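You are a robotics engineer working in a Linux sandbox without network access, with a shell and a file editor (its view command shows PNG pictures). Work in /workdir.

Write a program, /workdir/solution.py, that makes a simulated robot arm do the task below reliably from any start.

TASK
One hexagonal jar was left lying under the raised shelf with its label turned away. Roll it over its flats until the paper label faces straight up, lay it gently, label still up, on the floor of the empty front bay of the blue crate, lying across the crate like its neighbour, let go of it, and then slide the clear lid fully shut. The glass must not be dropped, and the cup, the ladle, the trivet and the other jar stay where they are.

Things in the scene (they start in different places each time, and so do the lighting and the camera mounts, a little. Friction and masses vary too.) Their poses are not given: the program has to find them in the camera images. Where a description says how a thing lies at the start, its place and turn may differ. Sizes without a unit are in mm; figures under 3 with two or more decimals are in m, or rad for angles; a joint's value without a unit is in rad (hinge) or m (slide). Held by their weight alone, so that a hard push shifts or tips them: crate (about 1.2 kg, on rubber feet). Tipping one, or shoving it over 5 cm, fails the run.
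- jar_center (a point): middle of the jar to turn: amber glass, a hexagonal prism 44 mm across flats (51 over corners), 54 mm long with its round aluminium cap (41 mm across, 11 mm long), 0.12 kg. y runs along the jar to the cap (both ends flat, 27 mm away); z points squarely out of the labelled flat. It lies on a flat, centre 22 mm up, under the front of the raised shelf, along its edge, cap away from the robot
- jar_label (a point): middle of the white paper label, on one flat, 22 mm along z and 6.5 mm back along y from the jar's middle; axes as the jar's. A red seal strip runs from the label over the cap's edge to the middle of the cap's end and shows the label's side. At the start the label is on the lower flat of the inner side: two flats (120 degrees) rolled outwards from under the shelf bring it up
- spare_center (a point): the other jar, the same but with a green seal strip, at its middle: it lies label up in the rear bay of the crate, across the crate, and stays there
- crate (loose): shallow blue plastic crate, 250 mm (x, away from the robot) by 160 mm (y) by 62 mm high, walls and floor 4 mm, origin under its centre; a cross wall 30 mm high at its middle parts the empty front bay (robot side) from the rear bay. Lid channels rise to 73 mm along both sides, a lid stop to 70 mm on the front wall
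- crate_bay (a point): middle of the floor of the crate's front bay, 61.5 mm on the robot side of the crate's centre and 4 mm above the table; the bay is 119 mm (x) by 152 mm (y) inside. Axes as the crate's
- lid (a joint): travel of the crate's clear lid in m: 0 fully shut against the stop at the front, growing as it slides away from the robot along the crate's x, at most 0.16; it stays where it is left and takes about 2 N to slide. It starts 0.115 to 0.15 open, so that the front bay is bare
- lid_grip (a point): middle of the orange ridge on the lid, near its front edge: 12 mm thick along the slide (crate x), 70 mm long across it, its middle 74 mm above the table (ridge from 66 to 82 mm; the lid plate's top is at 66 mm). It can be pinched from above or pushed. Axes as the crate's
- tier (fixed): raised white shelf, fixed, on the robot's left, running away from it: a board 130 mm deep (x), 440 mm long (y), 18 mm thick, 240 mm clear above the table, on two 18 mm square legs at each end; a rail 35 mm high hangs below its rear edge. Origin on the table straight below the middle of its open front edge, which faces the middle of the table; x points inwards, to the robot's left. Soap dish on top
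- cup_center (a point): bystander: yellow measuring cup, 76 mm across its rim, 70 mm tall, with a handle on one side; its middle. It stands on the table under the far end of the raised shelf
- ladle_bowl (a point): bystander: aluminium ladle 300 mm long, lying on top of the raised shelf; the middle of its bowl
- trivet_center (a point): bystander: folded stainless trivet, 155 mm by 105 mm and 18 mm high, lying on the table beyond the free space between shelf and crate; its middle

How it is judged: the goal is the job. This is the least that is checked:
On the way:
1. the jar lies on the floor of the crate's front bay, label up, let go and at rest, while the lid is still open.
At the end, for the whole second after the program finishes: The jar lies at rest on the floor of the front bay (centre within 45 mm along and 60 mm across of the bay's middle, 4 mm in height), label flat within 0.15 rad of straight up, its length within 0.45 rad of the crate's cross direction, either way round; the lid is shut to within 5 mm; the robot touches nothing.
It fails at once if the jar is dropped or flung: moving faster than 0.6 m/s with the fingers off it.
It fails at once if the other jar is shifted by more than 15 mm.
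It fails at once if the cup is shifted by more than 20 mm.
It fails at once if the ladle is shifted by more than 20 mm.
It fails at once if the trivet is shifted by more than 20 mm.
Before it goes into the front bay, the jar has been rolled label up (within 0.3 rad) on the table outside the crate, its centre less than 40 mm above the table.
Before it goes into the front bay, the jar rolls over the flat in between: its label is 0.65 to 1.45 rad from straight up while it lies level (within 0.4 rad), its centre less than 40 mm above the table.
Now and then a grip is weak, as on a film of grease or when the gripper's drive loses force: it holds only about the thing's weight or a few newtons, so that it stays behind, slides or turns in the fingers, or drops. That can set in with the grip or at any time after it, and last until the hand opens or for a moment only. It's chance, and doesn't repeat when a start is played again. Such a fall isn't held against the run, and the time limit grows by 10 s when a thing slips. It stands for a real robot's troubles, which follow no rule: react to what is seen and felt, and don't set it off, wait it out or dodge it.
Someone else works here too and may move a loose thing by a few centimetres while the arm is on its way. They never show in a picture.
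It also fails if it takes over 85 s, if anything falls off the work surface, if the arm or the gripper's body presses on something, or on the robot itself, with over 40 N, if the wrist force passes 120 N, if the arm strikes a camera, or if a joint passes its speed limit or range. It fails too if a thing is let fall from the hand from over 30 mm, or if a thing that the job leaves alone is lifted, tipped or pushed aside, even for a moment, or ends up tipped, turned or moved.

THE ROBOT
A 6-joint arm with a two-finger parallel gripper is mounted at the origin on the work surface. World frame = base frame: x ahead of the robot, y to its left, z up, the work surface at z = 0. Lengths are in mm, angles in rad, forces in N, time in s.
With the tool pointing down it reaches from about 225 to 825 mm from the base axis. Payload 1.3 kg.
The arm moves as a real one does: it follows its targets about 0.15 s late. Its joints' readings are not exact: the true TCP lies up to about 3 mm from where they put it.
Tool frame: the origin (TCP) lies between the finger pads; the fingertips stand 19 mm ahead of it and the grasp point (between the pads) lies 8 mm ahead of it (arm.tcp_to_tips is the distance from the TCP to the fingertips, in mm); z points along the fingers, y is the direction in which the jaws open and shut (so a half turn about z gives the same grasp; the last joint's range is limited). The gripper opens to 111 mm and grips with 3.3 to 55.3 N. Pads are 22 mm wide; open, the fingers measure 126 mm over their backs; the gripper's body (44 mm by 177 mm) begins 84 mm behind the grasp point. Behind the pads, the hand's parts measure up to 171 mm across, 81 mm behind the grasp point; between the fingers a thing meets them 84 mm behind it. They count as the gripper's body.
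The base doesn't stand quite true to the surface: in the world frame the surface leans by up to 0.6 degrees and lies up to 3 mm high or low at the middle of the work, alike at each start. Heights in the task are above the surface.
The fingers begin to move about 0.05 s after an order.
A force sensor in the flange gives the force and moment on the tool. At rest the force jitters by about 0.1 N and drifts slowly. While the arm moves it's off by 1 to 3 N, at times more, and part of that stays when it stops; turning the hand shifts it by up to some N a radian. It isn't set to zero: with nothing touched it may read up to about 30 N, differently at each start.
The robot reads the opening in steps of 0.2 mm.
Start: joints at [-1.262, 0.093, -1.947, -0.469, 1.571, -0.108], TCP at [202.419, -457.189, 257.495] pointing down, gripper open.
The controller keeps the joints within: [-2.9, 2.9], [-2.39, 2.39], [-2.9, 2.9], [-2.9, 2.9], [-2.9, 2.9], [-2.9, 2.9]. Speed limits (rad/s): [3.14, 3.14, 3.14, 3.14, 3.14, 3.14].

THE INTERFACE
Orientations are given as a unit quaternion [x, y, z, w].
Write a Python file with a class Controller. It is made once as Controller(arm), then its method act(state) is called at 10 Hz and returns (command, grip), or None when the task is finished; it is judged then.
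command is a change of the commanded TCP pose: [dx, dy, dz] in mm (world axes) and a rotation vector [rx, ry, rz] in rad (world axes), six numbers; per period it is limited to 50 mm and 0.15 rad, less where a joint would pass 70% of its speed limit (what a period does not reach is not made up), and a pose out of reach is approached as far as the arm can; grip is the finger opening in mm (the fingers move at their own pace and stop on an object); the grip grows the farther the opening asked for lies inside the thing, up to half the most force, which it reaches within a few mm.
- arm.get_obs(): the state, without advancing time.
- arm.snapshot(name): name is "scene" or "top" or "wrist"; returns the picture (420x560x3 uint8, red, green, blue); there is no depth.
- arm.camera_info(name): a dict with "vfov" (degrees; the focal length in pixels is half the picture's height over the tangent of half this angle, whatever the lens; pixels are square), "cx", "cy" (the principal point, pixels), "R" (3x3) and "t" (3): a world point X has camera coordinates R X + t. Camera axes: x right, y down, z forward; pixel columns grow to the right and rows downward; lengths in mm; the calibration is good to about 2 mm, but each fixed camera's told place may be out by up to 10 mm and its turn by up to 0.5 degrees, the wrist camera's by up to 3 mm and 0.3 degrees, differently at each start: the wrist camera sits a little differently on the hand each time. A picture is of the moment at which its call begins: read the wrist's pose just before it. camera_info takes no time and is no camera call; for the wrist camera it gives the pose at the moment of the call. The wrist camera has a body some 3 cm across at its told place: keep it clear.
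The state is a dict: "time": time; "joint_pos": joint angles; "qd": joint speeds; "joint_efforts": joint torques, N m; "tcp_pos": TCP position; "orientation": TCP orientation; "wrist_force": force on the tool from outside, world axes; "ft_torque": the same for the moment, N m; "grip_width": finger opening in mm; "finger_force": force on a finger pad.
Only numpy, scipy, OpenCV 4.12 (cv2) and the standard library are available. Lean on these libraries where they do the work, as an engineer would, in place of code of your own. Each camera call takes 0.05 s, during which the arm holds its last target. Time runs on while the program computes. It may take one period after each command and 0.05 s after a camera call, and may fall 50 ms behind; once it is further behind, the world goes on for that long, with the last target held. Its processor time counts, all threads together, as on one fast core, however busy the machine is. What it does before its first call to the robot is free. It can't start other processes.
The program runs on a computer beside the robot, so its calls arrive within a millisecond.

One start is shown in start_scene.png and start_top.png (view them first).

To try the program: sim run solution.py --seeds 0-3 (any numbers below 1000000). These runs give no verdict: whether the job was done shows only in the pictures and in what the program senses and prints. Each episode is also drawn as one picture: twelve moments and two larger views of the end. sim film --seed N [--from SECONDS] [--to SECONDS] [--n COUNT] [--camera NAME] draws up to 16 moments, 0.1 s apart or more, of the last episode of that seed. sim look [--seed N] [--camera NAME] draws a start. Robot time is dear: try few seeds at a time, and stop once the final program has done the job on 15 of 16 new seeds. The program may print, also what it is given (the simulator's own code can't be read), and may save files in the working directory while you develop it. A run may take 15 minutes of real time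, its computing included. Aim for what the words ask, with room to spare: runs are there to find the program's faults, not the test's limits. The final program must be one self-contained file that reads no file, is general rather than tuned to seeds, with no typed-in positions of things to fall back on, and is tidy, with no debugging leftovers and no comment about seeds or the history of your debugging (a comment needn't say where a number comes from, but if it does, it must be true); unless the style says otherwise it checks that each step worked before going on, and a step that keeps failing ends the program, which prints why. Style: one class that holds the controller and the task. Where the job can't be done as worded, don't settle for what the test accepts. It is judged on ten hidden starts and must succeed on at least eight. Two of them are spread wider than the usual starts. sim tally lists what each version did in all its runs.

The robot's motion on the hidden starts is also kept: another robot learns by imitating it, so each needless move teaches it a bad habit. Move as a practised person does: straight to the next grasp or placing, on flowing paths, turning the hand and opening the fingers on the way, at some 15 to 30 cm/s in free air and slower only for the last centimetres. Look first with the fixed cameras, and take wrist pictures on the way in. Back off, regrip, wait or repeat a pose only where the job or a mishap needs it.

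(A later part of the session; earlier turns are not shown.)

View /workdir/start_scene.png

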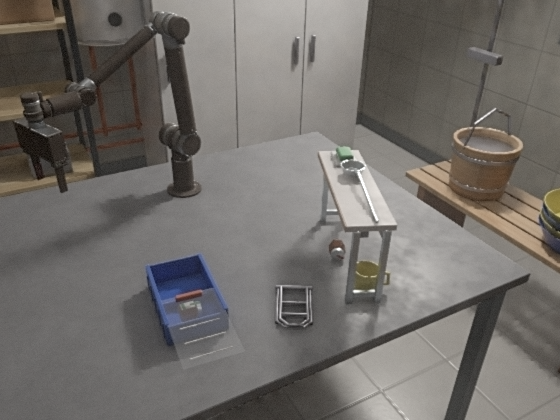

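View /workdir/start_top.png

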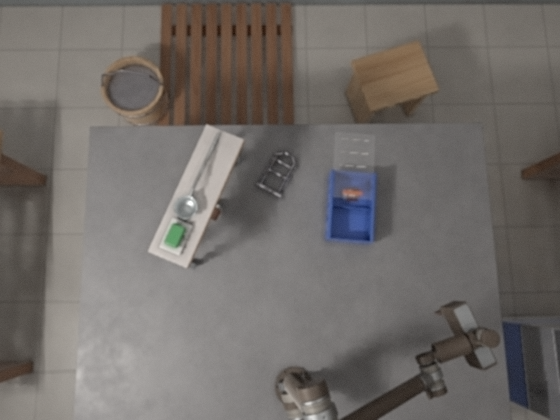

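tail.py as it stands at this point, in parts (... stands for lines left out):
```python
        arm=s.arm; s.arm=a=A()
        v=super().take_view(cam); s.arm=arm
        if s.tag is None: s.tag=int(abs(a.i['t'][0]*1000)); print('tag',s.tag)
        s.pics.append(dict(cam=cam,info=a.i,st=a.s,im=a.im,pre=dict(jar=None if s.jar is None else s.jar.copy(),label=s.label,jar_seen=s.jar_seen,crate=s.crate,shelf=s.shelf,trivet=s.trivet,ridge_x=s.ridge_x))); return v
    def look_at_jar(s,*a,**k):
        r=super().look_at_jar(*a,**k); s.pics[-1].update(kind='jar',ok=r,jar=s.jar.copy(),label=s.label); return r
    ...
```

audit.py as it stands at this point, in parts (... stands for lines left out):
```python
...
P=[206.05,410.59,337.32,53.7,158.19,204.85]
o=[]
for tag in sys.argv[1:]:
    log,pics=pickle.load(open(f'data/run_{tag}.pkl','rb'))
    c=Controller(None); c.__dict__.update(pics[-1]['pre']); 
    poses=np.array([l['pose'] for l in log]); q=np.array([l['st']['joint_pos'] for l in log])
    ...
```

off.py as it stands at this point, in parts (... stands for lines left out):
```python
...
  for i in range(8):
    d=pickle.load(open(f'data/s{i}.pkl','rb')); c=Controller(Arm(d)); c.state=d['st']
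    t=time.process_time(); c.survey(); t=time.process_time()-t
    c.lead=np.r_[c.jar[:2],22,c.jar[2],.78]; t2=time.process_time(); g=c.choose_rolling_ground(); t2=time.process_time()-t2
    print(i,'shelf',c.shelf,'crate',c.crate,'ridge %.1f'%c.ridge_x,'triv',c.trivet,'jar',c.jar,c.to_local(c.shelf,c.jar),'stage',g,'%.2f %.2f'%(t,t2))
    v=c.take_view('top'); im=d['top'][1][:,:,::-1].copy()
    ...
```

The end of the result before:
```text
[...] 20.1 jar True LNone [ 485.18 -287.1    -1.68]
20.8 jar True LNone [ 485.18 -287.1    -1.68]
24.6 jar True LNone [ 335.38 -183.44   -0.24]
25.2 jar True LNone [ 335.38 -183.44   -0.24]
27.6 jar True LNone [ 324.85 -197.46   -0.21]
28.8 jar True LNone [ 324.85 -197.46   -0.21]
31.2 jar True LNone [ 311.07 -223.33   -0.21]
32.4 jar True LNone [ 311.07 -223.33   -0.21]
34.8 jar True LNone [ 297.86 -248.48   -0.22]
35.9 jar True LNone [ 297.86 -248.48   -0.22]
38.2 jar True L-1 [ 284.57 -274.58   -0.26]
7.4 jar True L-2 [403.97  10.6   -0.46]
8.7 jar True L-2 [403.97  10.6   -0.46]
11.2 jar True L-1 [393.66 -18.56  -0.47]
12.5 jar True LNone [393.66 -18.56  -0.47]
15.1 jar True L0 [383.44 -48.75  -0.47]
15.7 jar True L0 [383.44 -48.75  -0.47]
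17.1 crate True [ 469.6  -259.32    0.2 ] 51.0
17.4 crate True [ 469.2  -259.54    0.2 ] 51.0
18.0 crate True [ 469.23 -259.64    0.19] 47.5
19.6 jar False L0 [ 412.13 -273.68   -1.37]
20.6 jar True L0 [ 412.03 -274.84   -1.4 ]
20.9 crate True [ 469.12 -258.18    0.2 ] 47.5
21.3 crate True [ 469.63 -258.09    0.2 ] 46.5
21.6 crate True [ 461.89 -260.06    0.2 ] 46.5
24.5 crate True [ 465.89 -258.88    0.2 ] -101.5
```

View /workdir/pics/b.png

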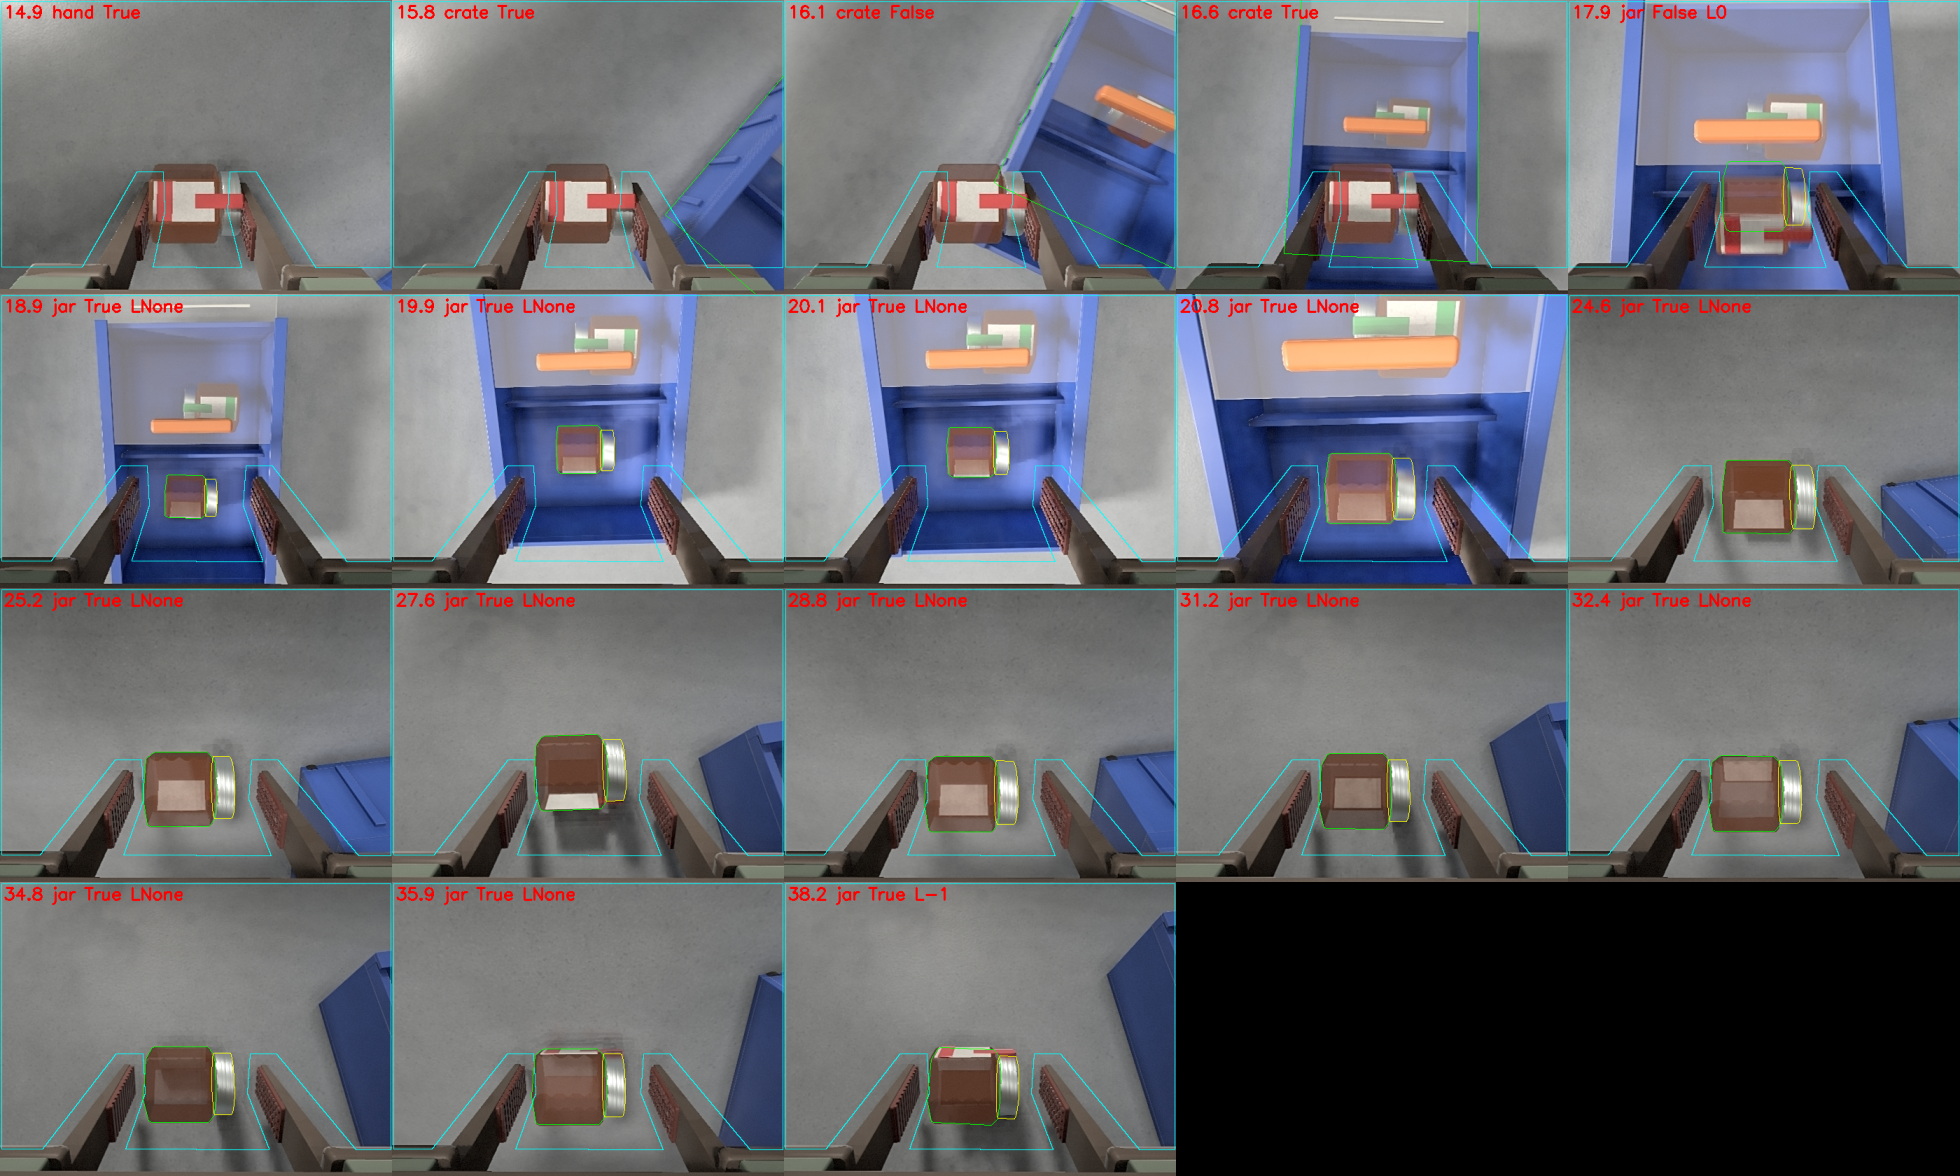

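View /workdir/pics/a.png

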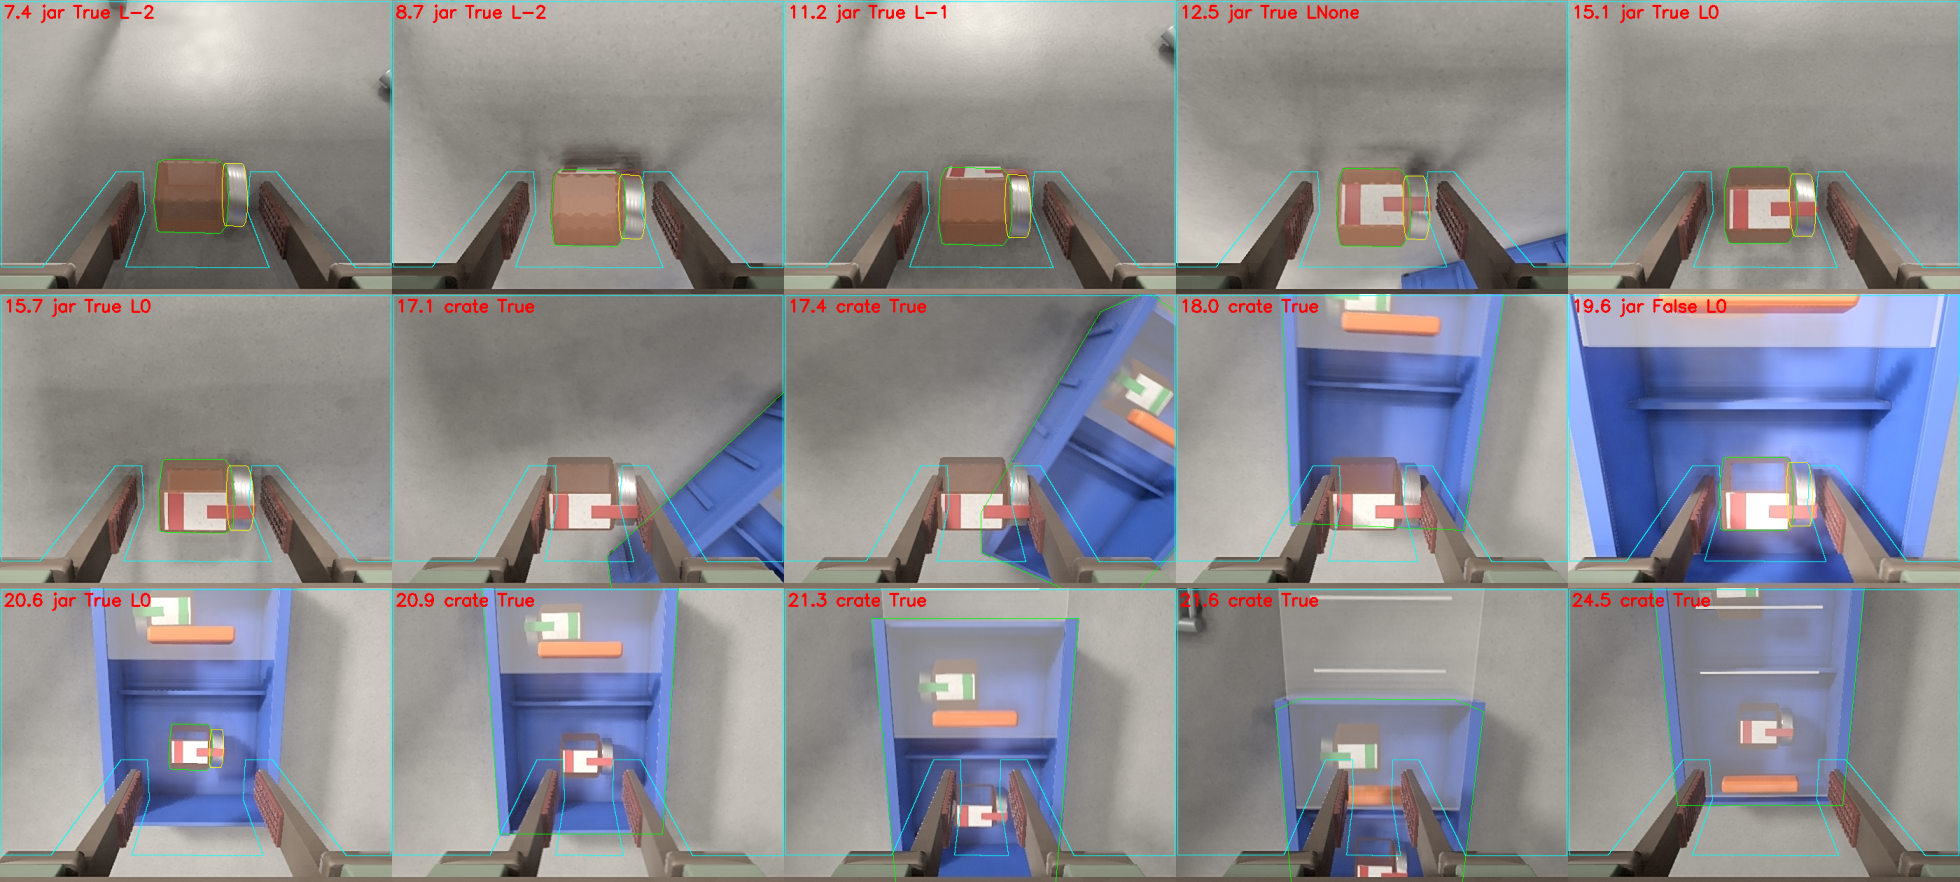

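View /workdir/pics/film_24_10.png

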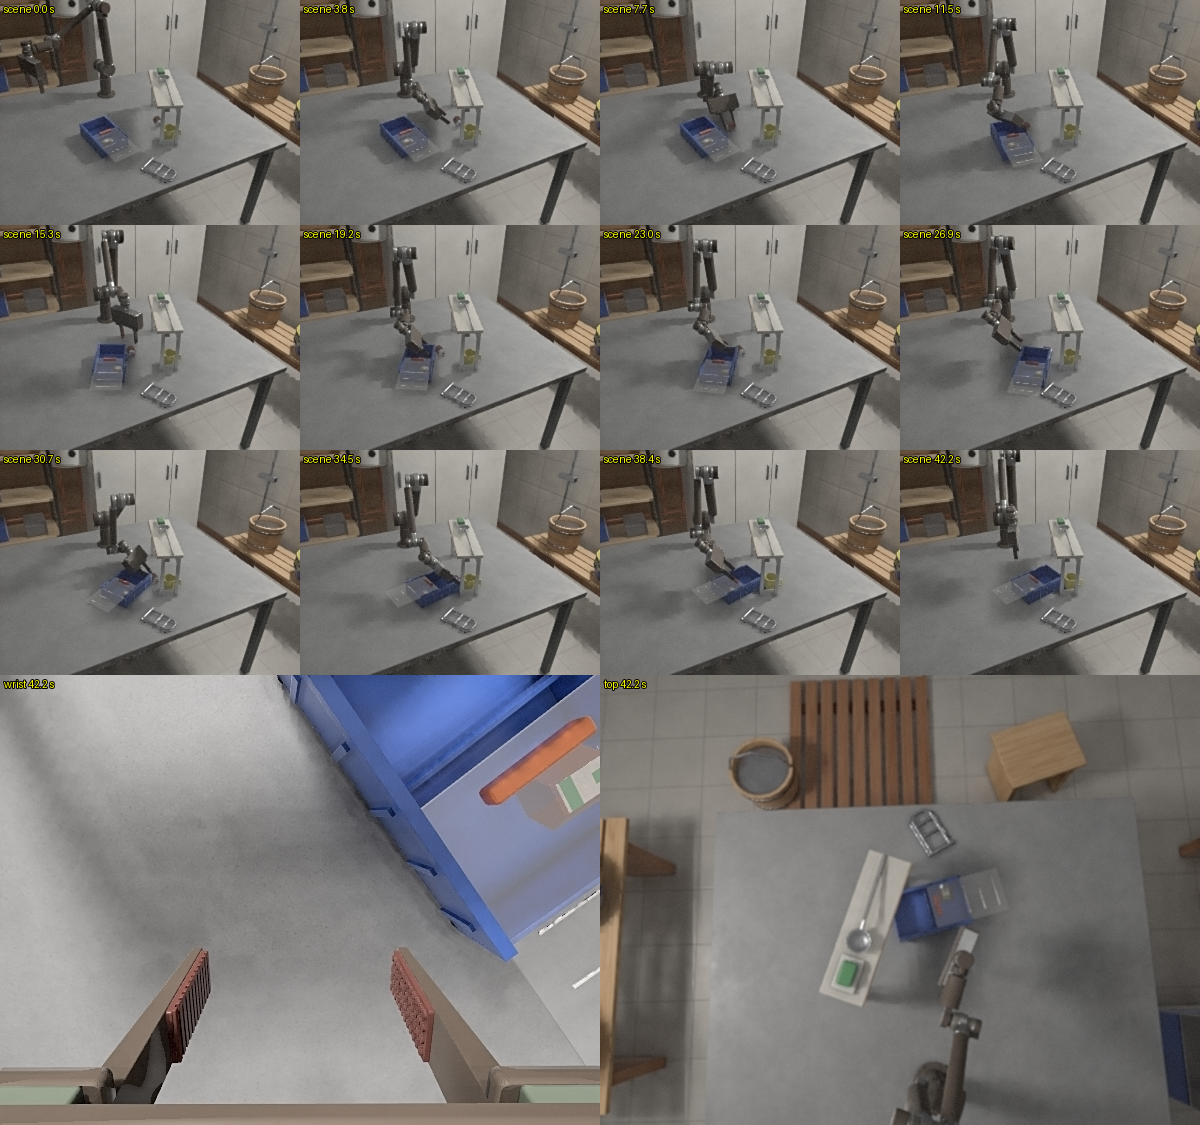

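```bash
cd /workdir; python3 zz.py 71915 12.5 19.6 20.6; cp pics/a.png pics/b.png; python3 zz.py 50686 18.9 20.8 17.9; python3 -c "
import cv2,numpy as np
cv2.imwrite('pics/a.png',cv2.resize(np.hstack([cv2.imread('pics/b.png'),cv2.imread('pics/a.png')]),None,fx=.8,fy=.8))"
```

View /workdir/pics/a.png

```text
12.5 305 (array([394.18, -17.03,  -0.45]), np.float64(1.090599101603304))
12.5 395 (array([394.41, -16.96,  -0.46]), np.float64(1.1298232043693819))
20.6 203 (array([ 412.16, -275.22,   -1.4 ]), np.float64(2.6688068833912744))
20.6 225 (array([ 412.03, -274.84,   -1.4 ]), np.float64(0.8293360247147976))
18.9 221 (array([ 484.39, -286.88,   -1.68]), np.float64(0.4061394393958406))
18.9 221 (array([ 484.39, -286.88,   -1.68]), np.float64(0.4053851057878057))
20.8 371 (array([ 484.85, -287.16,   -1.68]), np.float64(0.6678167221017057))
20.8 371 (array([ 484.85, -287.16,   -1.68]), np.float64(0.6673358815778888))
17.9 241 (array([ 515.03, -296.05,   -1.69]), np.float64(8.338508191173691))
17.9 222 (array([ 515.38, -292.79,   -1.69]), np.float64(7.020378781678072))
```

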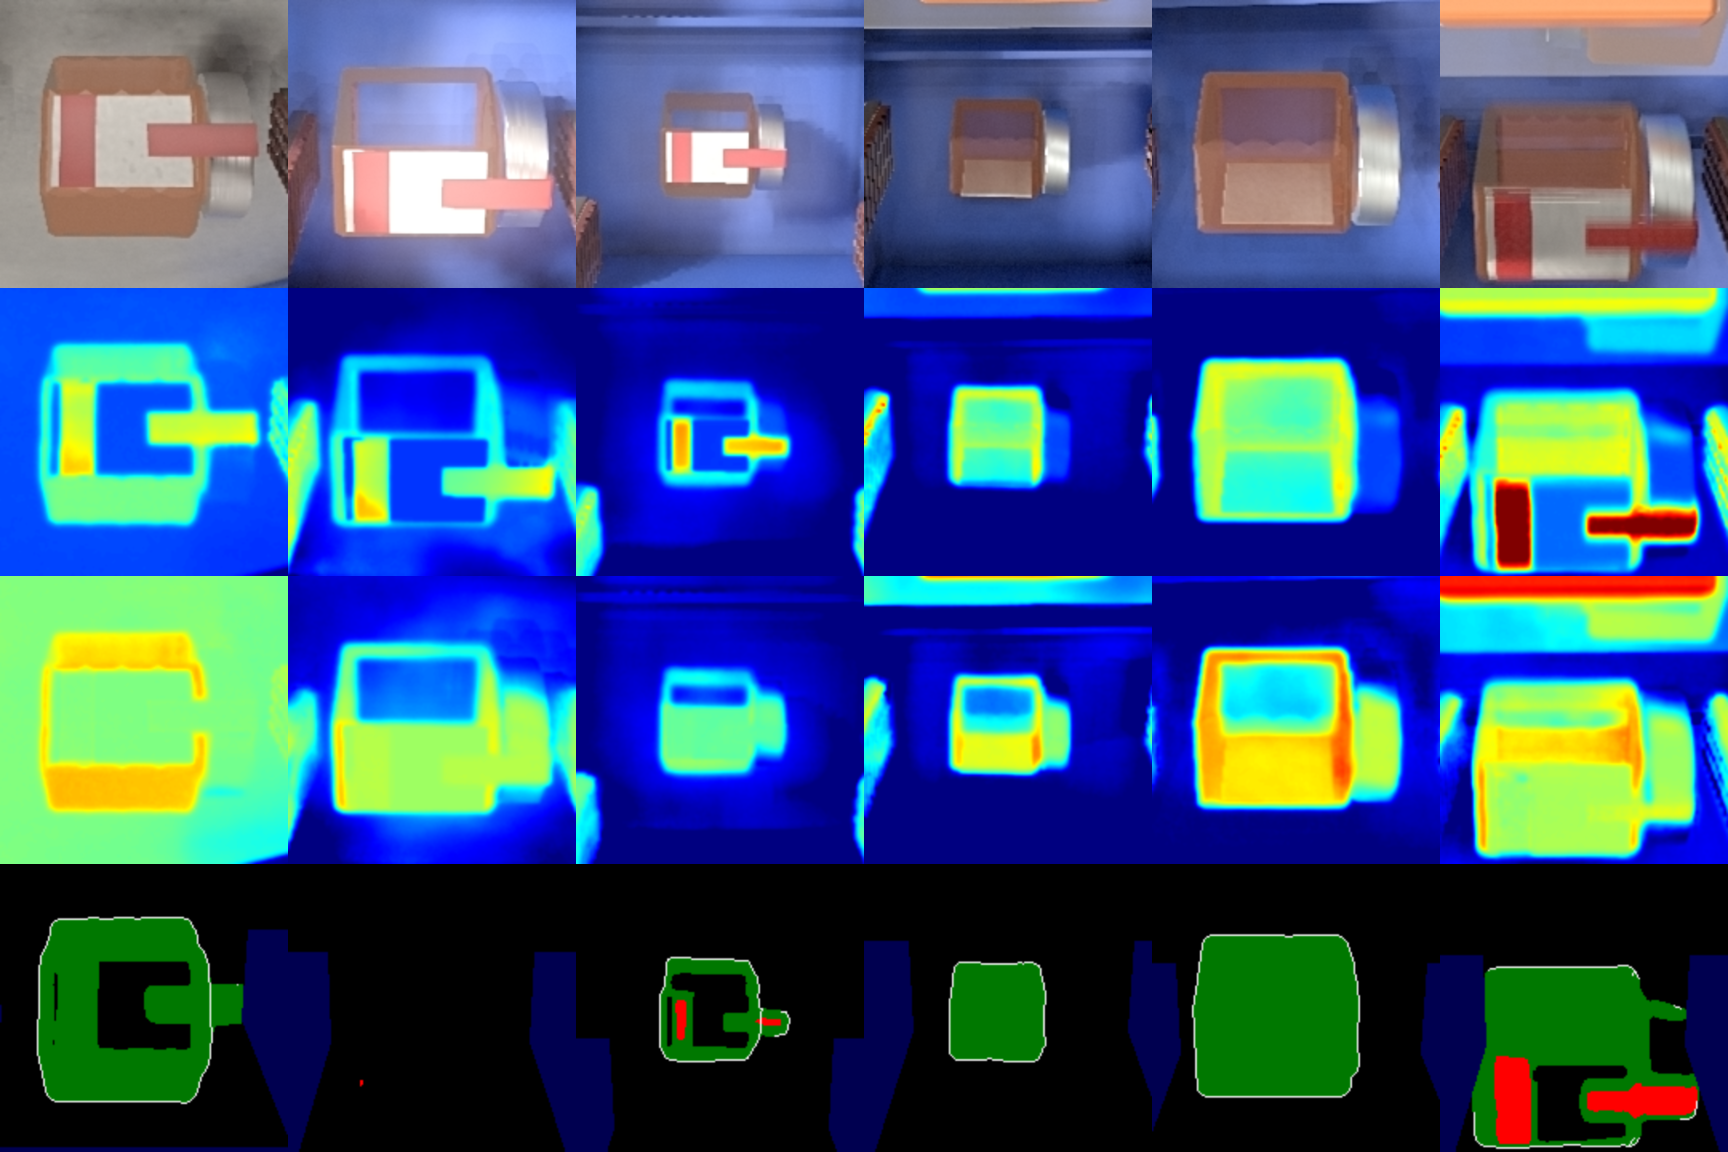

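```bash
cd /workdir; for t in 50686 71915 117048; do cp data/run_$t.pkl data/run_o$t.pkl; done; python3 - <<'E'
s=open('solution.py').read()
def rep(a,b):
    global s
    assert a in s,a
    s=s.replace(a,b)
def swap(a,b,new):
    global s
    i=s.index(a); j=s.index(b,i); s=s[:i]+new+s[j:]

rep("WRIST_BACK, WRIST_LINK, WRIST_OFFSET = 217.0, 158.0, 54.0","SHOULDER_HEIGHT, UPPER_ARM, FOREARM = 206.0, 411.0, 337.0\nWRIST_BACK, WRIST_LINK, WRIST_OFFSET = 217.0, 158.0, 54.0\nWRIST_BEND = 2.55                       # the most that joint 4 is asked to bend")
rep("TOUCH = 4.0","TOUCH, BUMP = 4.0, 15.0")
rep("SHELF_HALF, SHELF_TOP = (220.0, 65.0), 258.0","SHELF_HALF, SHELF_CLEAR, SHELF_TOP, SHELF_LEGS = (220.0, 65.0), 240.0, 258.0, 195.0")
swap("SHELF_TILT = 0.78","PLACE_TILT =",'''SHELF_TILTS = (0.72, 0.92)              # keep the wrist and its camera clear of the board
ENTRY = 100.0                           # distance from the shelf, and height, to go under it from
''')
rep("        self.grip = 111.0\n","        self.grip = OPEN\n        self.forces = deque(maxlen=5)\n        self.table_tints = {}\n")
rep("        self.tick += 1\n",'        self.forces.append(state["wrist_force"])\n        self.tick += 1\n')
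rep('''        yield from self.stow_jar()
        yield from self.shut_lid()
''','''        yield from self.go_to_shelf()
        yield from self.stow_jar()
        yield from self.shut_lid()

    def go_to_shelf(self):
        """Swing over the crate, wide of the base, to where the wrist camera sees the jar."""
        def entry():
            return self.entry(np.r_[self.jar[:2], 0.0, self.jar[2], SHELF_TILTS[0]])

        over = self.lead + 0.7 * (entry() - self.lead)
        over[:2] *= max(1.0, 400 / np.linalg.norm(over[:2]))
        yield from self.move(self.at_height(over, CARRY_HEIGHT + 35))
        yield from self.move(entry, watch=self.watch_jar)
        if not (self.jar_seen or self.look_at_jar()):
            yield from self.find_jar()
''')
rep('''            if step == "shift":
                yield from self.shift_to_free_ground()
''','''            if step in ("draw out", "shift"):
                yield from self.shift_to_free_ground(step == "draw out")
''')
swap("    def take_jar","    def roll(self)",'''    def take_jar(self):
        """Go to the jar, watching it, and pinch it. Returns the step it is held for, or None."""
        def grasp():
            return np.r_[self.jar[:2], self.jar_height(self.jar), self.jar[2] - turn, tilt]

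        for _ in range(MAX_TRIES):
            label = self.label
            step, yaw, tilt, self.grip = self.plan_grasp()
            turn = self.jar[2] - yaw
            gap = grasp() - self.lead
            around_jar = np.linalg.norm(gap[:3]) < 20 and abs(gap[3]) < 0.3
            if not ((around_jar or (yield from self.approach(grasp, step == "draw out")))
                    and (yield from self.move(grasp, NEAR, self.bumped))
                    and (yield from self.settle(12.0, 0.15, self.bumped))):
                self.jar_seen = False
                return None
            self.read_label(self.take_view("wrist"))
            if self.label in (label, None):
                break
        yield from self.settle(6.0, 0.07)
        self.grip = PINCH
        yield from self.wait_for_fingers()
        self.held_turn = turn
        return None if self.jar_slipped() else step

    def approach(self, grasp, under_shelf):
        """Bring the open hand to just before the grasp pose. True if the jar is still in sight."""
        if under_shelf:
            yield from self.move(lambda: self.entry(grasp()), watch=self.watch_jar)
            last = self.outwards(45, 10)
        else:
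            yield from self.rise()
            yield from self.move(lambda: self.at_height(grasp(), CARRY_HEIGHT), watch=self.watch_jar)
            yield from self.settle(15.0)
            last = (0, 0, 45, 0, 0)
        return ((yield from self.move(lambda: grasp() + last, NEAR, self.watch_jar))
                and self.look_at_jar())

    def shift_to_free_ground(self, under_shelf):
        """Carry the jar, low if the way is free, to where there is room to roll it."""
        x, y, yaw = self.choose_rolling_ground()
        rest = np.array([x, y, JAR_FLAT, yaw, self.lead[4]])
        path = [self.lead + self.outwards(60 * under_shelf, 18), self.at_height(rest, 2 * JAR_FLAT)]
        if self.clearance(np.linspace(*path, 12), under_shelf=True).min() < 15:
            up = ([path[0], self.at_height(self.entry(self.lead), CARRY_HEIGHT)] if under_shelf
                  else self.way_up())
            path = [*up, self.at_height(rest, CARRY_HEIGHT)]
        for pose in path:
            if not (yield from self.move(pose, watch=self.jar_slipped)):
                return
        yield from self.set_down(rest)

''')
rep('''        relief = 0.0
        for angle in np.linspace(0, sense * FLAT, 12)[1:]:
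            if self.state["wrist_force"][2] - unloaded > 2 * TOUCH:
                relief += 0.7
''','''        relief = 1.5
        for angle in np.linspace(0, sense * FLAT, 12)[1:]:
            pressing = self.state["wrist_force"][2] - unloaded > 2 * TOUCH
            relief = relief + 0.5 if pressing else max(0.0, relief - 0.15)
''')
swap("        def watch():\n            if self.tick % 3 == 0 and np.linalg.norm(rest()","    def set_down",'''        def watch():
            if self.tick % 2 == 0 and np.linalg.norm(rest()[:2] - self.hand_pose()[:2]) < 75:
                self.look_at_crate("wrist")
            return self.jar_slipped()

        for pose in self.way_up(rest()):
            if not (yield from self.move(pose, watch=watch)):
                return
        landings = 0
        for _ in range(2 * MAX_TRIES):
            if not ((yield from self.move(lambda: self.at_height(rest(), CARRY_HEIGHT), watch=watch))
                    and (yield from self.settle(22.0, watch=self.jar_slipped))):
                return
            seen = self.look_at_crate("wrist") or self.look_at_crate("top")
            if not seen or np.linalg.norm(rest()[:2] - self.lead[:2]) > 10:
                continue
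            yield from self.set_down(rest())
            landings += 1
            # Landing high twice with the bay in place means that the jar has slid down the pads.
            if self.held_turn is None or self.lead[2] - rest()[2] < (12 if landings == 1 else 22):
                return
        raise RuntimeError("the jar does not reach the floor of the front bay")

''')
rep('''        for camera in (None, "scene", "top"):
            place = self.jar[:2] if camera is None else self.spot_jar(camera, self.jar[:2], 500)
            if place is None:
                continue
            if self.near_shelf(place):
                view = np.r_[place, JAR_FLAT, self.shelf[2], SHELF_TILT] + self.outwards(130, 70)
            else:
                yield from self.rise()
                view = np.r_[place, CARRY_HEIGHT + 20, self.lead[3], 0.1]
            yield from self.move(view)
            yield from self.settle(5.0)
            self.jar[:2] = place
            if self.look_at_jar():
                return
''','''        for camera in (None, None, "top", "scene"):
            place = self.jar[:2] if camera is None else self.spot_jar(camera, self.jar[:2], 500)
            if place is None:
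                continue
            yield from self.rise()
            view = np.r_[place, CARRY_HEIGHT + 20, self.lead[3], 0.15]
            if self.shelf_gap(view) < 25:
                view = self.entry(np.r_[place, 0.0, self.shelf[2], SHELF_TILTS[0]])
                view[2] = CARRY_HEIGHT
            yield from self.move(view)
            yield from self.settle(5.0)
            self.jar[:2] = place
            self.look_at_crate("wrist")
            if self.look_at_jar():
                return
''')
rep('''            self.jar, self.held_turn, self.jar_seen = self.hand_pose()[[0, 1, 3]], None, False
            if not self.near_shelf(self.jar):
                self.label = None
        return self.held_turn is None
''','''            self.jar = self.lead[[0, 1, 3]] + (0, 0, self.held_turn)
            self.held_turn, self.jar_seen = None, False
            if self.lead[2] > 2.5 * JAR_FLAT:
                self.label = None
        return self.held_turn is None

    def bumped(self):
        """True, and the hand stops, if the wrist force has jumped."""
        jumped = np.linalg.norm(self.forces[-1] - self.forces[0]) > BUMP
        if jumped:
            self.say("The hand has met something.")
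            self.halt()
        return jumped

    def watch_jar(self):
        if self.tick % 3 == 0:
            self.look_at_jar()
        return self.bumped()
''')
rep("scores.max() > 0.5 and","scores.max() > 0.7 and")
swap("    def plan_grasp","    def next_roll",'''    def plan_grasp(self):
        """The next step and the yaw, tilt and opening to grasp with: the first option with room."""
        def grasp(yaw, tilt):
            return np.r_[self.jar[:2], JAR_FLAT, yaw, tilt]

        easiest = np.arctan2(self.jar[1], self.jar[0]) - 1.0
        by_ends, across = (easiest + self.wrap(self.jar[2] + turn - easiest, np.pi)
                           for turn in (0, np.pi / 2))
        options = []
        if self.label != 0:
            sense, tilt = self.next_roll(by_ends)
            poses = np.array([grasp(by_ends, tilt), self.rolled(grasp(by_ends, tilt), sense * FLAT)])
            options.append((self.clearance(poses).min(), "roll", by_ends, tilt, OPEN))
        for yaw, opening in ((by_ends, OPEN), (by_ends, 68.0), (across, 76.0), (across, 62.0)):
            room = min(self.shelf_gap(grasp(yaw, 0.0)) - 10, self.finger_room(yaw, opening) + 2)
            step = "lay" if self.label == 0 and yaw == by_ends else "shift"
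            options.append((room, step, yaw, 0.0, opening))
        yaw = self.shelf[2] + self.wrap(self.jar[2] - self.shelf[2], np.pi / 2)
        for tilt in SHELF_TILTS:
            room = self.clearance(grasp(yaw, tilt)[None], under_shelf=True)[0]
            options.append((room - 10, "draw out", yaw, tilt, OPEN))
        room, *plan = max(options, key=lambda option: min(option[0], 5.0))
        if room < -20:
            raise RuntimeError("there is no room to take hold of the jar")
        return plan

''')
swap("    def choose_rolling_ground","    def finger_room",'''    def choose_rolling_ground(self):
        """The place and yaw with room for two rolls that lies most nearly on the way to the bay."""
        radius, bearing, turn = np.meshgrid(np.arange(340, 621, 20), np.arange(-1.1, 0.71, 0.05),
                                            (0.1, -0.3, -0.7, -1.1))
        rest = np.stack([radius * np.cos(bearing), radius * np.sin(bearing), 0 * turn + JAR_FLAT,
                         bearing + turn, 0 * turn], axis=-1).reshape(-1, 5)
        rest = rest[(self.to_local(self.shelf, rest)[:, 1] < -SHELF_HALF[1] - ENTRY)
                    & (self.box_distance(self.crate, CRATE_HALF, rest) > 60)]
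        once = self.rolled(rest, FLAT)
        twice = self.rolled(once, FLAT)
        room = np.min([self.clearance(np.c_[poses[:, :4], np.full(len(poses), tilt)])
                       for poses, tilt in ((rest, self.lead[4]), (rest, -0.45), (once, FLAT - 0.45),
                                           (once, PLACE_TILT - FLAT), (twice, PLACE_TILT))], axis=0)
        bay = self.to_world(self.crate, (BAY_X, 0.0))
        way = (np.linalg.norm(rest[:, :2] - self.lead[:2], axis=1)
               + np.linalg.norm(twice[:, :2] - bay, axis=1))
        turning = np.abs(rest[:, 3] - self.lead[3]) + np.abs(rest[:, 3] - self.crate[2] + np.pi / 2)
        cost = way + 80 * turning + 6 * np.maximum(0, 45 - room) + 40 * np.maximum(0, 25 - room)
        return rest[np.argmin(cost), [0, 1, 3]]

    def clearance(self, poses, under_shelf=False):
        """For each pose, how far the hand and wrist keep from obstacles and the arm's limits.

        The shelf counts as solid, so that the hand can come and go from above, unless under_shelf.
        """
        wrist_joint, arm_room = self.arm_posture(poses)
        balls = np.concatenate([self.hand_balls(poses), wrist_joint[:, None]], axis=1)
        shelf = self.box_distance(self.shelf, SHELF_HALF, balls) - 10
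        if under_shelf:
            legs = SHELF_LEGS - np.abs(self.to_local(self.shelf, balls)[..., 0])
            shelf = np.maximum(shelf, np.minimum(SHELF_CLEAR - balls[..., 2], legs))
        with_lid = np.r_[self.to_world(self.crate, (LID_TRAVEL / 2, 0.0)), self.crate[2]]
        crate = self.box_distance(with_lid, np.add(CRATE_HALF, (LID_TRAVEL / 2, 0)), balls)
        trivet = np.linalg.norm(balls[..., :2] - self.trivet, axis=-1) - TRIVET_RADIUS
        gaps = np.min([shelf, np.maximum(crate, balls[..., 2] - RIDGE_TOP),
                       np.maximum(trivet, balls[..., 2] - TRIVET_TOP),
                       np.linalg.norm(balls[..., :2], axis=-1) - 90], axis=0)
        return np.minimum((gaps - np.r_[HAND[:, 3], 45.0]).min(axis=1), arm_room)

    def arm_posture(self, poses):
        """Where joint 4 is for each pose, and its room: to the table, to bend and to reach."""
        ahead = self.tool_axes(poses)[..., 2]
        wrist = poses[:, :3] - WRIST_BACK * ahead
        pan = (np.arctan2(wrist[:, 1], wrist[:, 0])
               - np.arctan2(WRIST_OFFSET, np.linalg.norm(wrist[:, :2], axis=1)))
        outward = np.c_[np.cos(pan), np.sin(pan), np.zeros_like(pan)]
        link = np.cross(ahead, np.cross((0, 0, 1), outward))
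        link /= np.linalg.norm(link, axis=1, keepdims=True)
        joint = wrist - WRIST_LINK * link
        out, up = (joint * outward).sum(axis=1), joint[:, 2] - SHOULDER_HEIGHT
        span = np.hypot(out, up)
        cosine = (span ** 2 + FOREARM ** 2 - UPPER_ARM ** 2) / (2 * span * FOREARM)
        forearm = np.arctan2(out, up) + np.arccos(np.clip(cosine, -1, 1))
        bend = np.abs(np.arctan2((link * outward).sum(axis=1), link[:, 2]) - forearm)
        return joint, np.min([joint[:, 2] - 50, WRIST_LINK * (WRIST_BEND - bend),
                              UPPER_ARM + FOREARM - 10 - span], axis=0)

    def hand_balls(self, poses):
        return poses[..., None, :3] + HAND[:, :3] @ np.swapaxes(self.tool_axes(poses), -1, -2)

    def shelf_gap(self, pose):
        """Distance in plan between the hand and the shelf."""
        return (self.box_distance(self.shelf, SHELF_HALF, self.hand_balls(pose)) - HAND[:, 3]).min()

''')
swap("    def swing_over","    def way_up",'''    def entry(self, pose):
        """The pose in front of the shelf from which the hand goes under it to this one."""
        outside = -self.to_local(self.shelf, pose)[1] - SHELF_HALF[1]
        return self.at_height(pose + self.outwards(max(0.0, ENTRY - outside), 0), ENTRY)

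''')
swap("    def near_shelf","    def in_crate","")
swap("        periods = 2\n","    def rise",'''        while True:
            gap = (goal() if callable(goal) else goal) - self.lead
            duration = max(np.linalg.norm(gap[:3]) / speed, np.linalg.norm(gap[3:]) / TURN_RATE)
            periods = round(duration / PERIOD + 0.3)
            self.lead = self.lead + gap / max(periods, 1)
            if periods > 0:
                yield
                if watch and watch():
                    return False
            if periods <= 1:
                return True

    def settle(self, distance, angle=0.2, watch=None):
        """Let the arm catch up to within a distance and an angle. False if watch() is true."""
        for _ in range(7):
            gap = self.hand_pose() - self.lead
            if np.linalg.norm(gap[:3]) < distance and np.linalg.norm(gap[3:]) < angle:
                break
            yield
            if watch and watch():
                return False
        return True

''')
rep('''        depth = SHELF_ZONE - self.box_distance(self.shelf, SHELF_HALF, self.lead)
        if depth > 0:
            yield from self.move(self.lead + self.outwards(depth, 10))
''','''        if self.shelf_gap(self.lead) < 10:
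            yield from self.move(self.at_height(self.entry(self.lead), self.lead[2] + 25))
''')
swap("        edge = self.outline(view, mask)\n        if len(edge) < 30","    def locate_ridge",'''        edge = self.outline(view, mask, bridge_gaps=True)
        if len(edge) < 30:
            return False
        crate, error = self.fit_outline(view, edge, CRATE, 0.0, start)
        ridge_x = self.locate_ridge(view, crate)
        if ridge_x is not None and self.ridge_x is not None and abs(ridge_x - self.ridge_x) > 8:
            # With both ends out of sight, only the ridge shows a shift along the crate.
            start = np.r_[self.to_world(crate, (ridge_x - self.ridge_x, 0.0)), crate[2]]
            crate, error = self.fit_outline(view, edge, CRATE, 0.0, start)
            ridge_x = self.locate_ridge(view, crate)
        sides = self.to_local(crate, self.back_project(view, edge, CRATE[:, 2].max()))[:, 1]
        if error > 3.5 or min(sides.max(), -sides.min()) < CRATE_HALF[1] - 10:
            return False
        self.crate = crate
        if ridge_x is not None:
            self.ridge_x = ridge_x
        return True

''')
rep("def locate_ridge(self, view):","def locate_ridge(self, view, crate):")
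rep("self.crate, RIDGE_TOP - 8)","crate, RIDGE_TOP - 8)")
rep('''        if score.max() > 0.08 and not unseen[around].any():
            self.ridge_x = along[around & (score > 0.6 * score.max())].mean()
''','''        if score.max() < 0.08 or unseen[around].any():
            return None
        return along[around & (score > 0.6 * score.max())].mean()
''')
swap('''        amber = cv2.morphologyEx(np.uint8(amber), cv2.MORPH_OPEN''',"    def spot_jar",'''        amber = cv2.morphologyEx(np.uint8(amber), cv2.MORPH_OPEN, np.ones((3, 3)))
        gap = 1 + 2 * int(2 * self.pixels_per_mm(view, np.r_[near, JAR_FLAT]))
        amber = cv2.morphologyEx(amber, cv2.MORPH_CLOSE, np.ones((gap, gap)))
        blobs = []
        for contour in cv2.findContours(amber, cv2.RETR_EXTERNAL, cv2.CHAIN_APPROX_SIMPLE)[0]:
            moments = cv2.moments(cv2.convexHull(contour))
            left, top, width, height = cv2.boundingRect(contour)
            margin = min(left, top, amber.shape[1] - left - width, amber.shape[0] - top - height)
            if moments["m00"] < max(30, 0.35 * max(width, height) ** 2) or margin < 3:
                continue
            middle = np.array([[moments["m10"], moments["m01"]]]) / moments["m00"]
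            place = self.back_project(view, middle, 1.4 * JAR_FLAT)[0]
            area = moments["m00"] / self.pixels_per_mm(view, np.r_[place, JAR_FLAT]) ** 2
            along, across = self.to_local(self.crate, place)
            under_lid = along > -10 and abs(across) < CRATE_HALF[1]
            if (500 < area < 4500 and np.linalg.norm(place - near) < reach and not under_lid
                    and REACH[0] < np.linalg.norm(place) < REACH[1]):
                blobs.append((cv2.fillPoly(np.zeros_like(amber), [contour], 1) > 0, place))
        return sorted(blobs, key=lambda blob: np.linalg.norm(blob[1] - near))

''')
swap("    def look_at_jar","    def locate_jar",'''    def look_at_jar(self):
        """Update the jar's frame and label from a wrist picture. True if the jar is seen."""
        view = self.take_view("wrist")
        seen = self.locate_jar(view)
        if seen:
            self.read_label(view)
        return seen

    def read_label(self, view):
        """Take the label to be where the red seal shows, and forget it if that is missing."""
        height = self.jar_height(self.jar)
        scores = {flats: self.seal_score(view, self.jar, height, flats * FLAT)
                  for flats in range(-3, 3)}
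        best = max(scores, key=lambda flats: np.nan_to_num(scores[flats]))
        if scores[best] > 0.7:
            self.label = best
        elif self.label is not None and scores[self.label] < 0.55:
            self.label = None

''')
rep("turns = [0.0] if self.jar_seen or self.label is not None else np.arange(8) * np.pi / 4","turns = [0.0] if self.jar_seen else np.arange(8) * np.pi / 4")
rep('''        return jar, error * np.linalg.norm(np.r_[jar[:2], height] - view["origin"]) / view["focal"]''',"        return jar, error")
rep('''Fit twice, the second time without the red that lies on the cap. The error is in mm.''',"Fit twice, the second time without the red that lies on the cap.")
rep("mask.sum() < 0.4 * glass.sum()","mask.sum() < 0.25 * glass.sum()")
swap("        strip = [(x, 0, 0)","    # ------------------------------------------------------------------ pictures",'''        strip = [(x, 0, 0) + normal * (JAR_FLAT if x < CAP_START else CAP_RADIUS)
                 for x in (4, 6, 8, 10, 19, 20, 21, 22)]
        points = self.place(np.array(strip), jar, height)
        sight = view["origin"] - points.mean(axis=0)
        facing = self.place(normal[None], (0, 0, jar[2]), 0.0)[0] @ sight / np.linalg.norm(sight)
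        if facing < 0.25:
            return np.nan
        if "seal" not in view:
            warmth = self.chroma(view, 0, 1)
            red = (warmth > 0.11) & (self.chroma(view, 1, 2) < 0.3 * warmth) & ~view["hidden"]
            slack = 1 + 2 * int(3 * self.pixels_per_mm(view, points[0]))
            view["seal"] = cv2.dilate(np.uint8(red), np.ones((slack, slack)))
        share = self.sample(view["seal"], self.project(view, points)).mean()
        return share if share > 0.7 or facing > 0.55 else np.nan

''')
rep("if this turn; nan if it faces away","") if False else None
rep("nan if it faces away.","nan if it cannot be told.")
rep('''        view["seal"] = (self.chroma(view, 0, 1) > 0.25) & ~view["hidden"] & (image[..., 0] > 80)
''','''        sparse = image[::8, ::8]
        grey = sparse[np.ptp(sparse, axis=2) < 0.15 * sparse.mean(axis=2)]
        if len(grey) > 0.35 * sparse[..., 0].size or camera not in self.table_tints:
            tint = np.median(grey / (grey.mean(axis=1, keepdims=True) + 1), axis=0)
            self.table_tints[camera] = tint / tint.mean()
        view["image"] = image / self.table_tints[camera]
''')
rep("A smoothed picture with its camera model and the pixels that the hand hides.","A smoothed picture, balanced on the grey table, its camera model and its hidden pixels.")
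swap('''        """Relative excess of one colour''',"    def plan_view",'''        """Relative excess of one colour channel over another."""
        a, b = view["image"][..., first], view["image"][..., second]
        return (a - b) / (a + b + 10)

    @staticmethod
    def pixels_per_mm(view, point):
        return view["focal"] / np.linalg.norm(point - view["origin"])

''')
swap("    @staticmethod\n    def outline","    def fit_outline",'''    def outline(self, view, mask, bridge_gaps=False):
        """Border pixels of a mask that lie on its convex hull and touch nothing hidden."""
        contours, _ = cv2.findContours(np.uint8(mask), cv2.RETR_EXTERNAL, cv2.CHAIN_APPROX_NONE)
        if not contours:
            return np.empty((0, 2))
        border = np.concatenate(contours)[:, 0].astype(float)
        cut = cv2.dilate(np.uint8(view["hidden"]), np.ones((7, 7))) > 0
        hull = border[cv2.convexHull(np.float32(border), returnPoints=False)[:, 0]]
        border = border[::1 + len(border) // 500]
        edge = [border[(self.hull_distance(hull, border) > -2.5) & ~self.sample(cut, border)]]
        if bridge_gaps:
            for ends in np.stack([hull, np.roll(hull, 1, axis=0)], axis=1):
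                if not self.sample(cut, ends).any():
                    edge.append(np.linspace(*ends, int(np.linalg.norm(ends[1] - ends[0]) / 4)))
        return np.concatenate(edge)

''')
rep("best fits edge, and the error in pixels","best fits edge, and the mean error in mm")
rep("        return fit.x, np.abs(fit.fun).mean()","        return fit.x, np.abs(fit.fun).mean() / self.pixels_per_mm(view, np.r_[fit.x[:2], height])")
rep('''        place = self.spot_jar("scene", under_edge, 190)
        self.jar = np.r_[under_edge if place is None else place, self.shelf[2]]
''','''        place = self.spot_jar("scene", under_edge, 190)
        self.jar = np.r_[under_edge if place is None else place, self.shelf[2]]
''')
rep("turns = [0.0] if self.jar_seen else np.arange(8) * np.pi / 4","turns = [0.0] if self.heading_known else np.arange(8) * np.pi / 4")
rep("                self.jar_seen = True\n","                self.jar_seen = self.heading_known = True\n")
rep("        self.jar_seen = False\n        self.held_turn","        self.jar_seen = False\n        self.heading_known = True\n        self.held_turn")
rep('''expected."""
        self.jar_seen = False
''','''expected."""
        self.jar_seen = self.heading_known = False
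''')
open('solution.py','w').write(s)
t=open('tail.py').read()
t=t.replace("jar_seen=s.jar_seen,","jar_seen=s.jar_seen,heading_known=s.heading_known,held_turn=s.held_turn,table_tints=dict(s.table_tints),")
open('tail.py','w').write(t)
E
sed -i 's/c.near_shelf(p\[.jar.\])/p["st"]["time"]<5.5/' audit.py
sed -i 's/c.lead=np.r_\[c.jar\[:2\],22,c.jar\[2\],.78\]/c.lead=np.r_[c.jar[:2],22,c.jar[2],.72]/' off.py
cat > rep.py <<'E'
from off import *
for tag in sys.argv[1:]:
  log,pics=pickle.load(open(f'data/run_{tag}.pkl','rb')); print('==',tag); tints={}; crate=None
  for p in pics:
    a=Arm({p['cam']:(p['info'],p['im']),'st':p['st']}); c=Controller(a); c.__dict__.update(p['pre']); c.table_tints=tints; c.state=p['st']
    t=p['st']['time']; k=p.get('kind'); w=p['st']['grip_width']
    if k=='jar':
        c.jar=c.jar.copy(); r=c.look_at_jar(); d=np.abs(c.jar-p['jar'])
        if r!=p['ok'] or c.label!=p['label'] or d[:2].max()>2.5 or d[2]>.06: print('%.1f jar'%t,r,c.jar,c.label,'was',p['ok'],p['jar'],p['label'])
    elif k=='hand':
        c.held_turn=c.wrap(c.jar[2]-c.hand_pose()[3]); print('%.1f hand'%t,c.label_is_up_in_hand())
    elif k=='crate':
        if crate is None: crate=(c.crate,c.ridge_x)
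        if 53<w<55: c.held_turn=0
        out=[]
        for dx in ((0,0,0),(40,0,0),(-40,25,.1)):
            c.crate,c.ridge_x=crate[0]+dx,(None if t>log[-1]['st']['time']-.5 else crate[1]); r=c.look_at_crate(p['cam']); out.append(f'{r} {c.crate} {c.ridge_x}' if r else 'False')
        print('%.1f crate'%t,*out,sep=' | ')
    else: c.take_view(p['cam'])
E
python3 off.py; python3 rep.py o50686 o71915 86114 52222
```

```text
0 shelf [615.   285.    -0.28] crate [ 516.   -197.71    0.06] ridge 43.5 triv [770.  80.] jar [509.01 294.95  -0.28] [-104.61  -19.73] stage [437.8   43.93  -0.2 ] 0.29 0.04
1 shelf [565.   390.     0.24] crate [ 537.65 -366.9     0.19] ridge 26.5 triv [730.  65.] jar [565.55 332.57   0.24] [-13.12 -55.92] stage [ 509.63 -103.31   -0.1 ] 0.26 0.05
2 shelf [590.   370.     0.12] crate [ 517.09 -251.12    0.11] ridge 25.0 triv [805.  55.] jar [515.4  339.96   0.12] [-77.66 -20.89] stage [494.39  74.72  -0.15] 0.24 0.04
3 shelf [560.   375.    -0.12] crate [ 551.88 -274.15   -0.08] ridge 16.0 triv [765.  20.] jar [531.01 339.77  -0.12] [-24.56 -38.45] stage [514.16  77.71  -0.15] 0.29 0.05
4 shelf [670.   290.    -0.02] crate [ 540.55 -279.72   -0.15] ridge 28.5 triv [775.  55.] jar [633.71 266.64  -0.02] [-35.82 -24.08] stage [560.    0.   -0.3] 0.30 0.05
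5 shelf [565.  290.   -0.3] crate [ 498.33 -203.29   -0.18] ridge 50.0 triv [705.  60.] jar [523.44 258.99  -0.3 ] [-30.53 -41.91] stage [417.9   41.93  -0.2 ] 0.31 0.04
6 shelf [525.   375.     0.08] crate [ 563.88 -182.35    0.01] ridge 17.5 triv [745.  15.] jar [476.16 341.71   0.08] [-51.35 -29.28] stage [494.39  74.72  -0.15] 0.30 0.05
7 shelf [440.  235.    0.1] crate [ 460.88 -321.06   -0.17] ridge 39.8 triv [805.  30.] jar [355.59 205.86   0.1 ] [-86.9  -20.56] stage [415.28 -62.76  -0.05] 0.32 0.03
== o50686
14.9 hand True
15.8 crate | False | False | False
16.1 crate | False | False | False
16.6 crate | True [ 532.77 -293.83   -0.09] 36.5 | True [ 532.77 -293.83   -0.09] 36.5 | True [ 532.77 -293.83   -0.09] 36.5
27.6 jar False [ 321.64 -208.47   -0.24] None was True [ 324.85 -197.46   -0.21] None
41.6 hand True
42.5 crate | False | False | False
42.9 crate | True [ 532.42 -295.11   -0.1 ] 37.5 | True [ 532.42 -295.11   -0.1 ] 37.5 | True [ 532.42 -295.11   -0.1 ] 37.5
43.3 crate | True [ 534.43 -293.86   -0.09] 34.5 | True [ 539.95 -294.35   -0.09] 29.0 | True [ 525.38 -293.06   -0.09] 43.5
45.4 crate | True [ 534.4  -293.62   -0.08] 35.0 | True [ 533.78 -293.57   -0.08] 36.0 | True [ 531.49 -293.37   -0.08] 38.0
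45.8 crate | True [ 534.39 -293.66   -0.08] 35.5 | True [ 534.32 -293.65   -0.08] 35.5 | True [ 530.75 -293.35   -0.08] 39.0
46.2 crate | True [ 531.45 -292.89   -0.09] 35.5 | True [ 531.45 -292.9    -0.09] 35.5 | True [ 531.45 -292.9    -0.09] 35.5
49.4 crate | True [ 530.25 -293.53   -0.08] -102.5 | True [ 530.25 -293.53   -0.08] -102.5 | True [ 530.25 -293.53   -0.08] -102.5
== o71915
12.5 jar True [394.42 -16.95  -0.46] -1 was True [393.66 -18.56  -0.47] None
17.1 crate | False | False | False
17.4 crate | True [ 468.87 -259.32    0.21] 51.0 | True [ 468.87 -259.32    0.21] 51.0 | True [ 468.86 -259.32    0.21] 51.0
18.0 crate | True [ 472.71 -259.82    0.2 ] 43.5 | True [ 465.79 -261.2     0.2 ] 50.5 | True [ 462.88 -261.78    0.2 ] 53.5
19.6 jar True [ 411.8  -275.22   -1.39] 0 was False [ 412.13 -273.68   -1.37] 0
20.9 crate | True [ 469.1  -258.15    0.2 ] 47.5 | True [ 469.1  -258.15    0.2 ] 47.5 | True [ 469.1  -258.15    0.2 ] 47.5
21.3 crate | True [ 469.66 -257.85    0.2 ] 46.5 | True [ 469.66 -257.85    0.2 ] 46.5 | True [ 469.66 -257.85    0.2 ] 46.5
21.6 crate | True [ 462.08 -259.94    0.2 ] 51.0 | True [ 462.08 -259.94    0.2 ] 51.0 | True [ 462.08 -259.94    0.2 ] 51.0
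24.5 crate | True [ 466.09 -259.98    0.2 ] -101.5 | True [ 466.09 -259.98    0.2 ] -101.5 | True [ 466.09 -259.98    0.2 ] -101.5
== 86114
15.3 hand True
16.2 crate | False | False | False
16.5 crate | False | False | False
17.1 crate | True [ 483.21 -241.26   -0.01] 45.0 | True [ 483.21 -241.26   -0.01] 45.0 | True [ 482.88 -241.25   -0.01] 45.0
19.4 crate | True [ 478.86 -240.03   -0.  ] 50.0 | True [ 478.87 -240.03   -0.  ] 50.0 | True [ 477.83 -240.02   -0.  ] 51.0
19.7 crate | True [ 483.96 -239.55   -0.  ] 45.5 | True [ 483.96 -239.55   -0.  ] 45.5 | True [ 483.96 -239.55   -0.  ] 45.5
20.1 crate | True [ 479.58 -239.54    0.  ] 50.0 | True [ 479.58 -239.54    0.  ] 50.0 | True [ 479.58 -239.54    0.  ] 50.0
23.2 crate | True [ 479.12 -239.42   -0.  ] -101.0 | True [ 479.12 -239.42   -0.  ] -101.0 | False
== 52222
15.7 hand True
16.7 crate | False | False | False
17.1 crate | False | False | False
17.5 crate | True [ 545.99 -376.42    0.21] 22.0 | True [ 545.99 -376.42    0.21] 22.0 | True [ 545.99 -376.42    0.21] 22.0
17.7 crate | True [ 546.05 -376.45    0.2 ] 21.5 | True [ 546.05 -376.45    0.2 ] 21.5 | True [ 546.05 -376.45    0.2 ] 21.5
20.0 crate | True [ 539.68 -377.66    0.2 ] 27.5 | True [ 540.82 -377.43    0.2 ] 26.5 | True [ 540.8  -377.43    0.2 ] 26.5
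20.3 crate | True [ 546.12 -376.      0.2 ] 20.5 | True [ 546.12 -376.      0.2 ] 20.5 | True [ 546.12 -376.      0.2 ] 20.5
20.7 crate | True [ 546.24 -376.84    0.2 ] 26.5 | True [ 546.24 -376.84    0.2 ] 26.5 | True [ 546.24 -376.84    0.2 ] 26.5
23.6 crate | True [ 542.01 -376.14    0.21] -100.5 | True [ 542.01 -376.14    0.21] -100.5 | False
```

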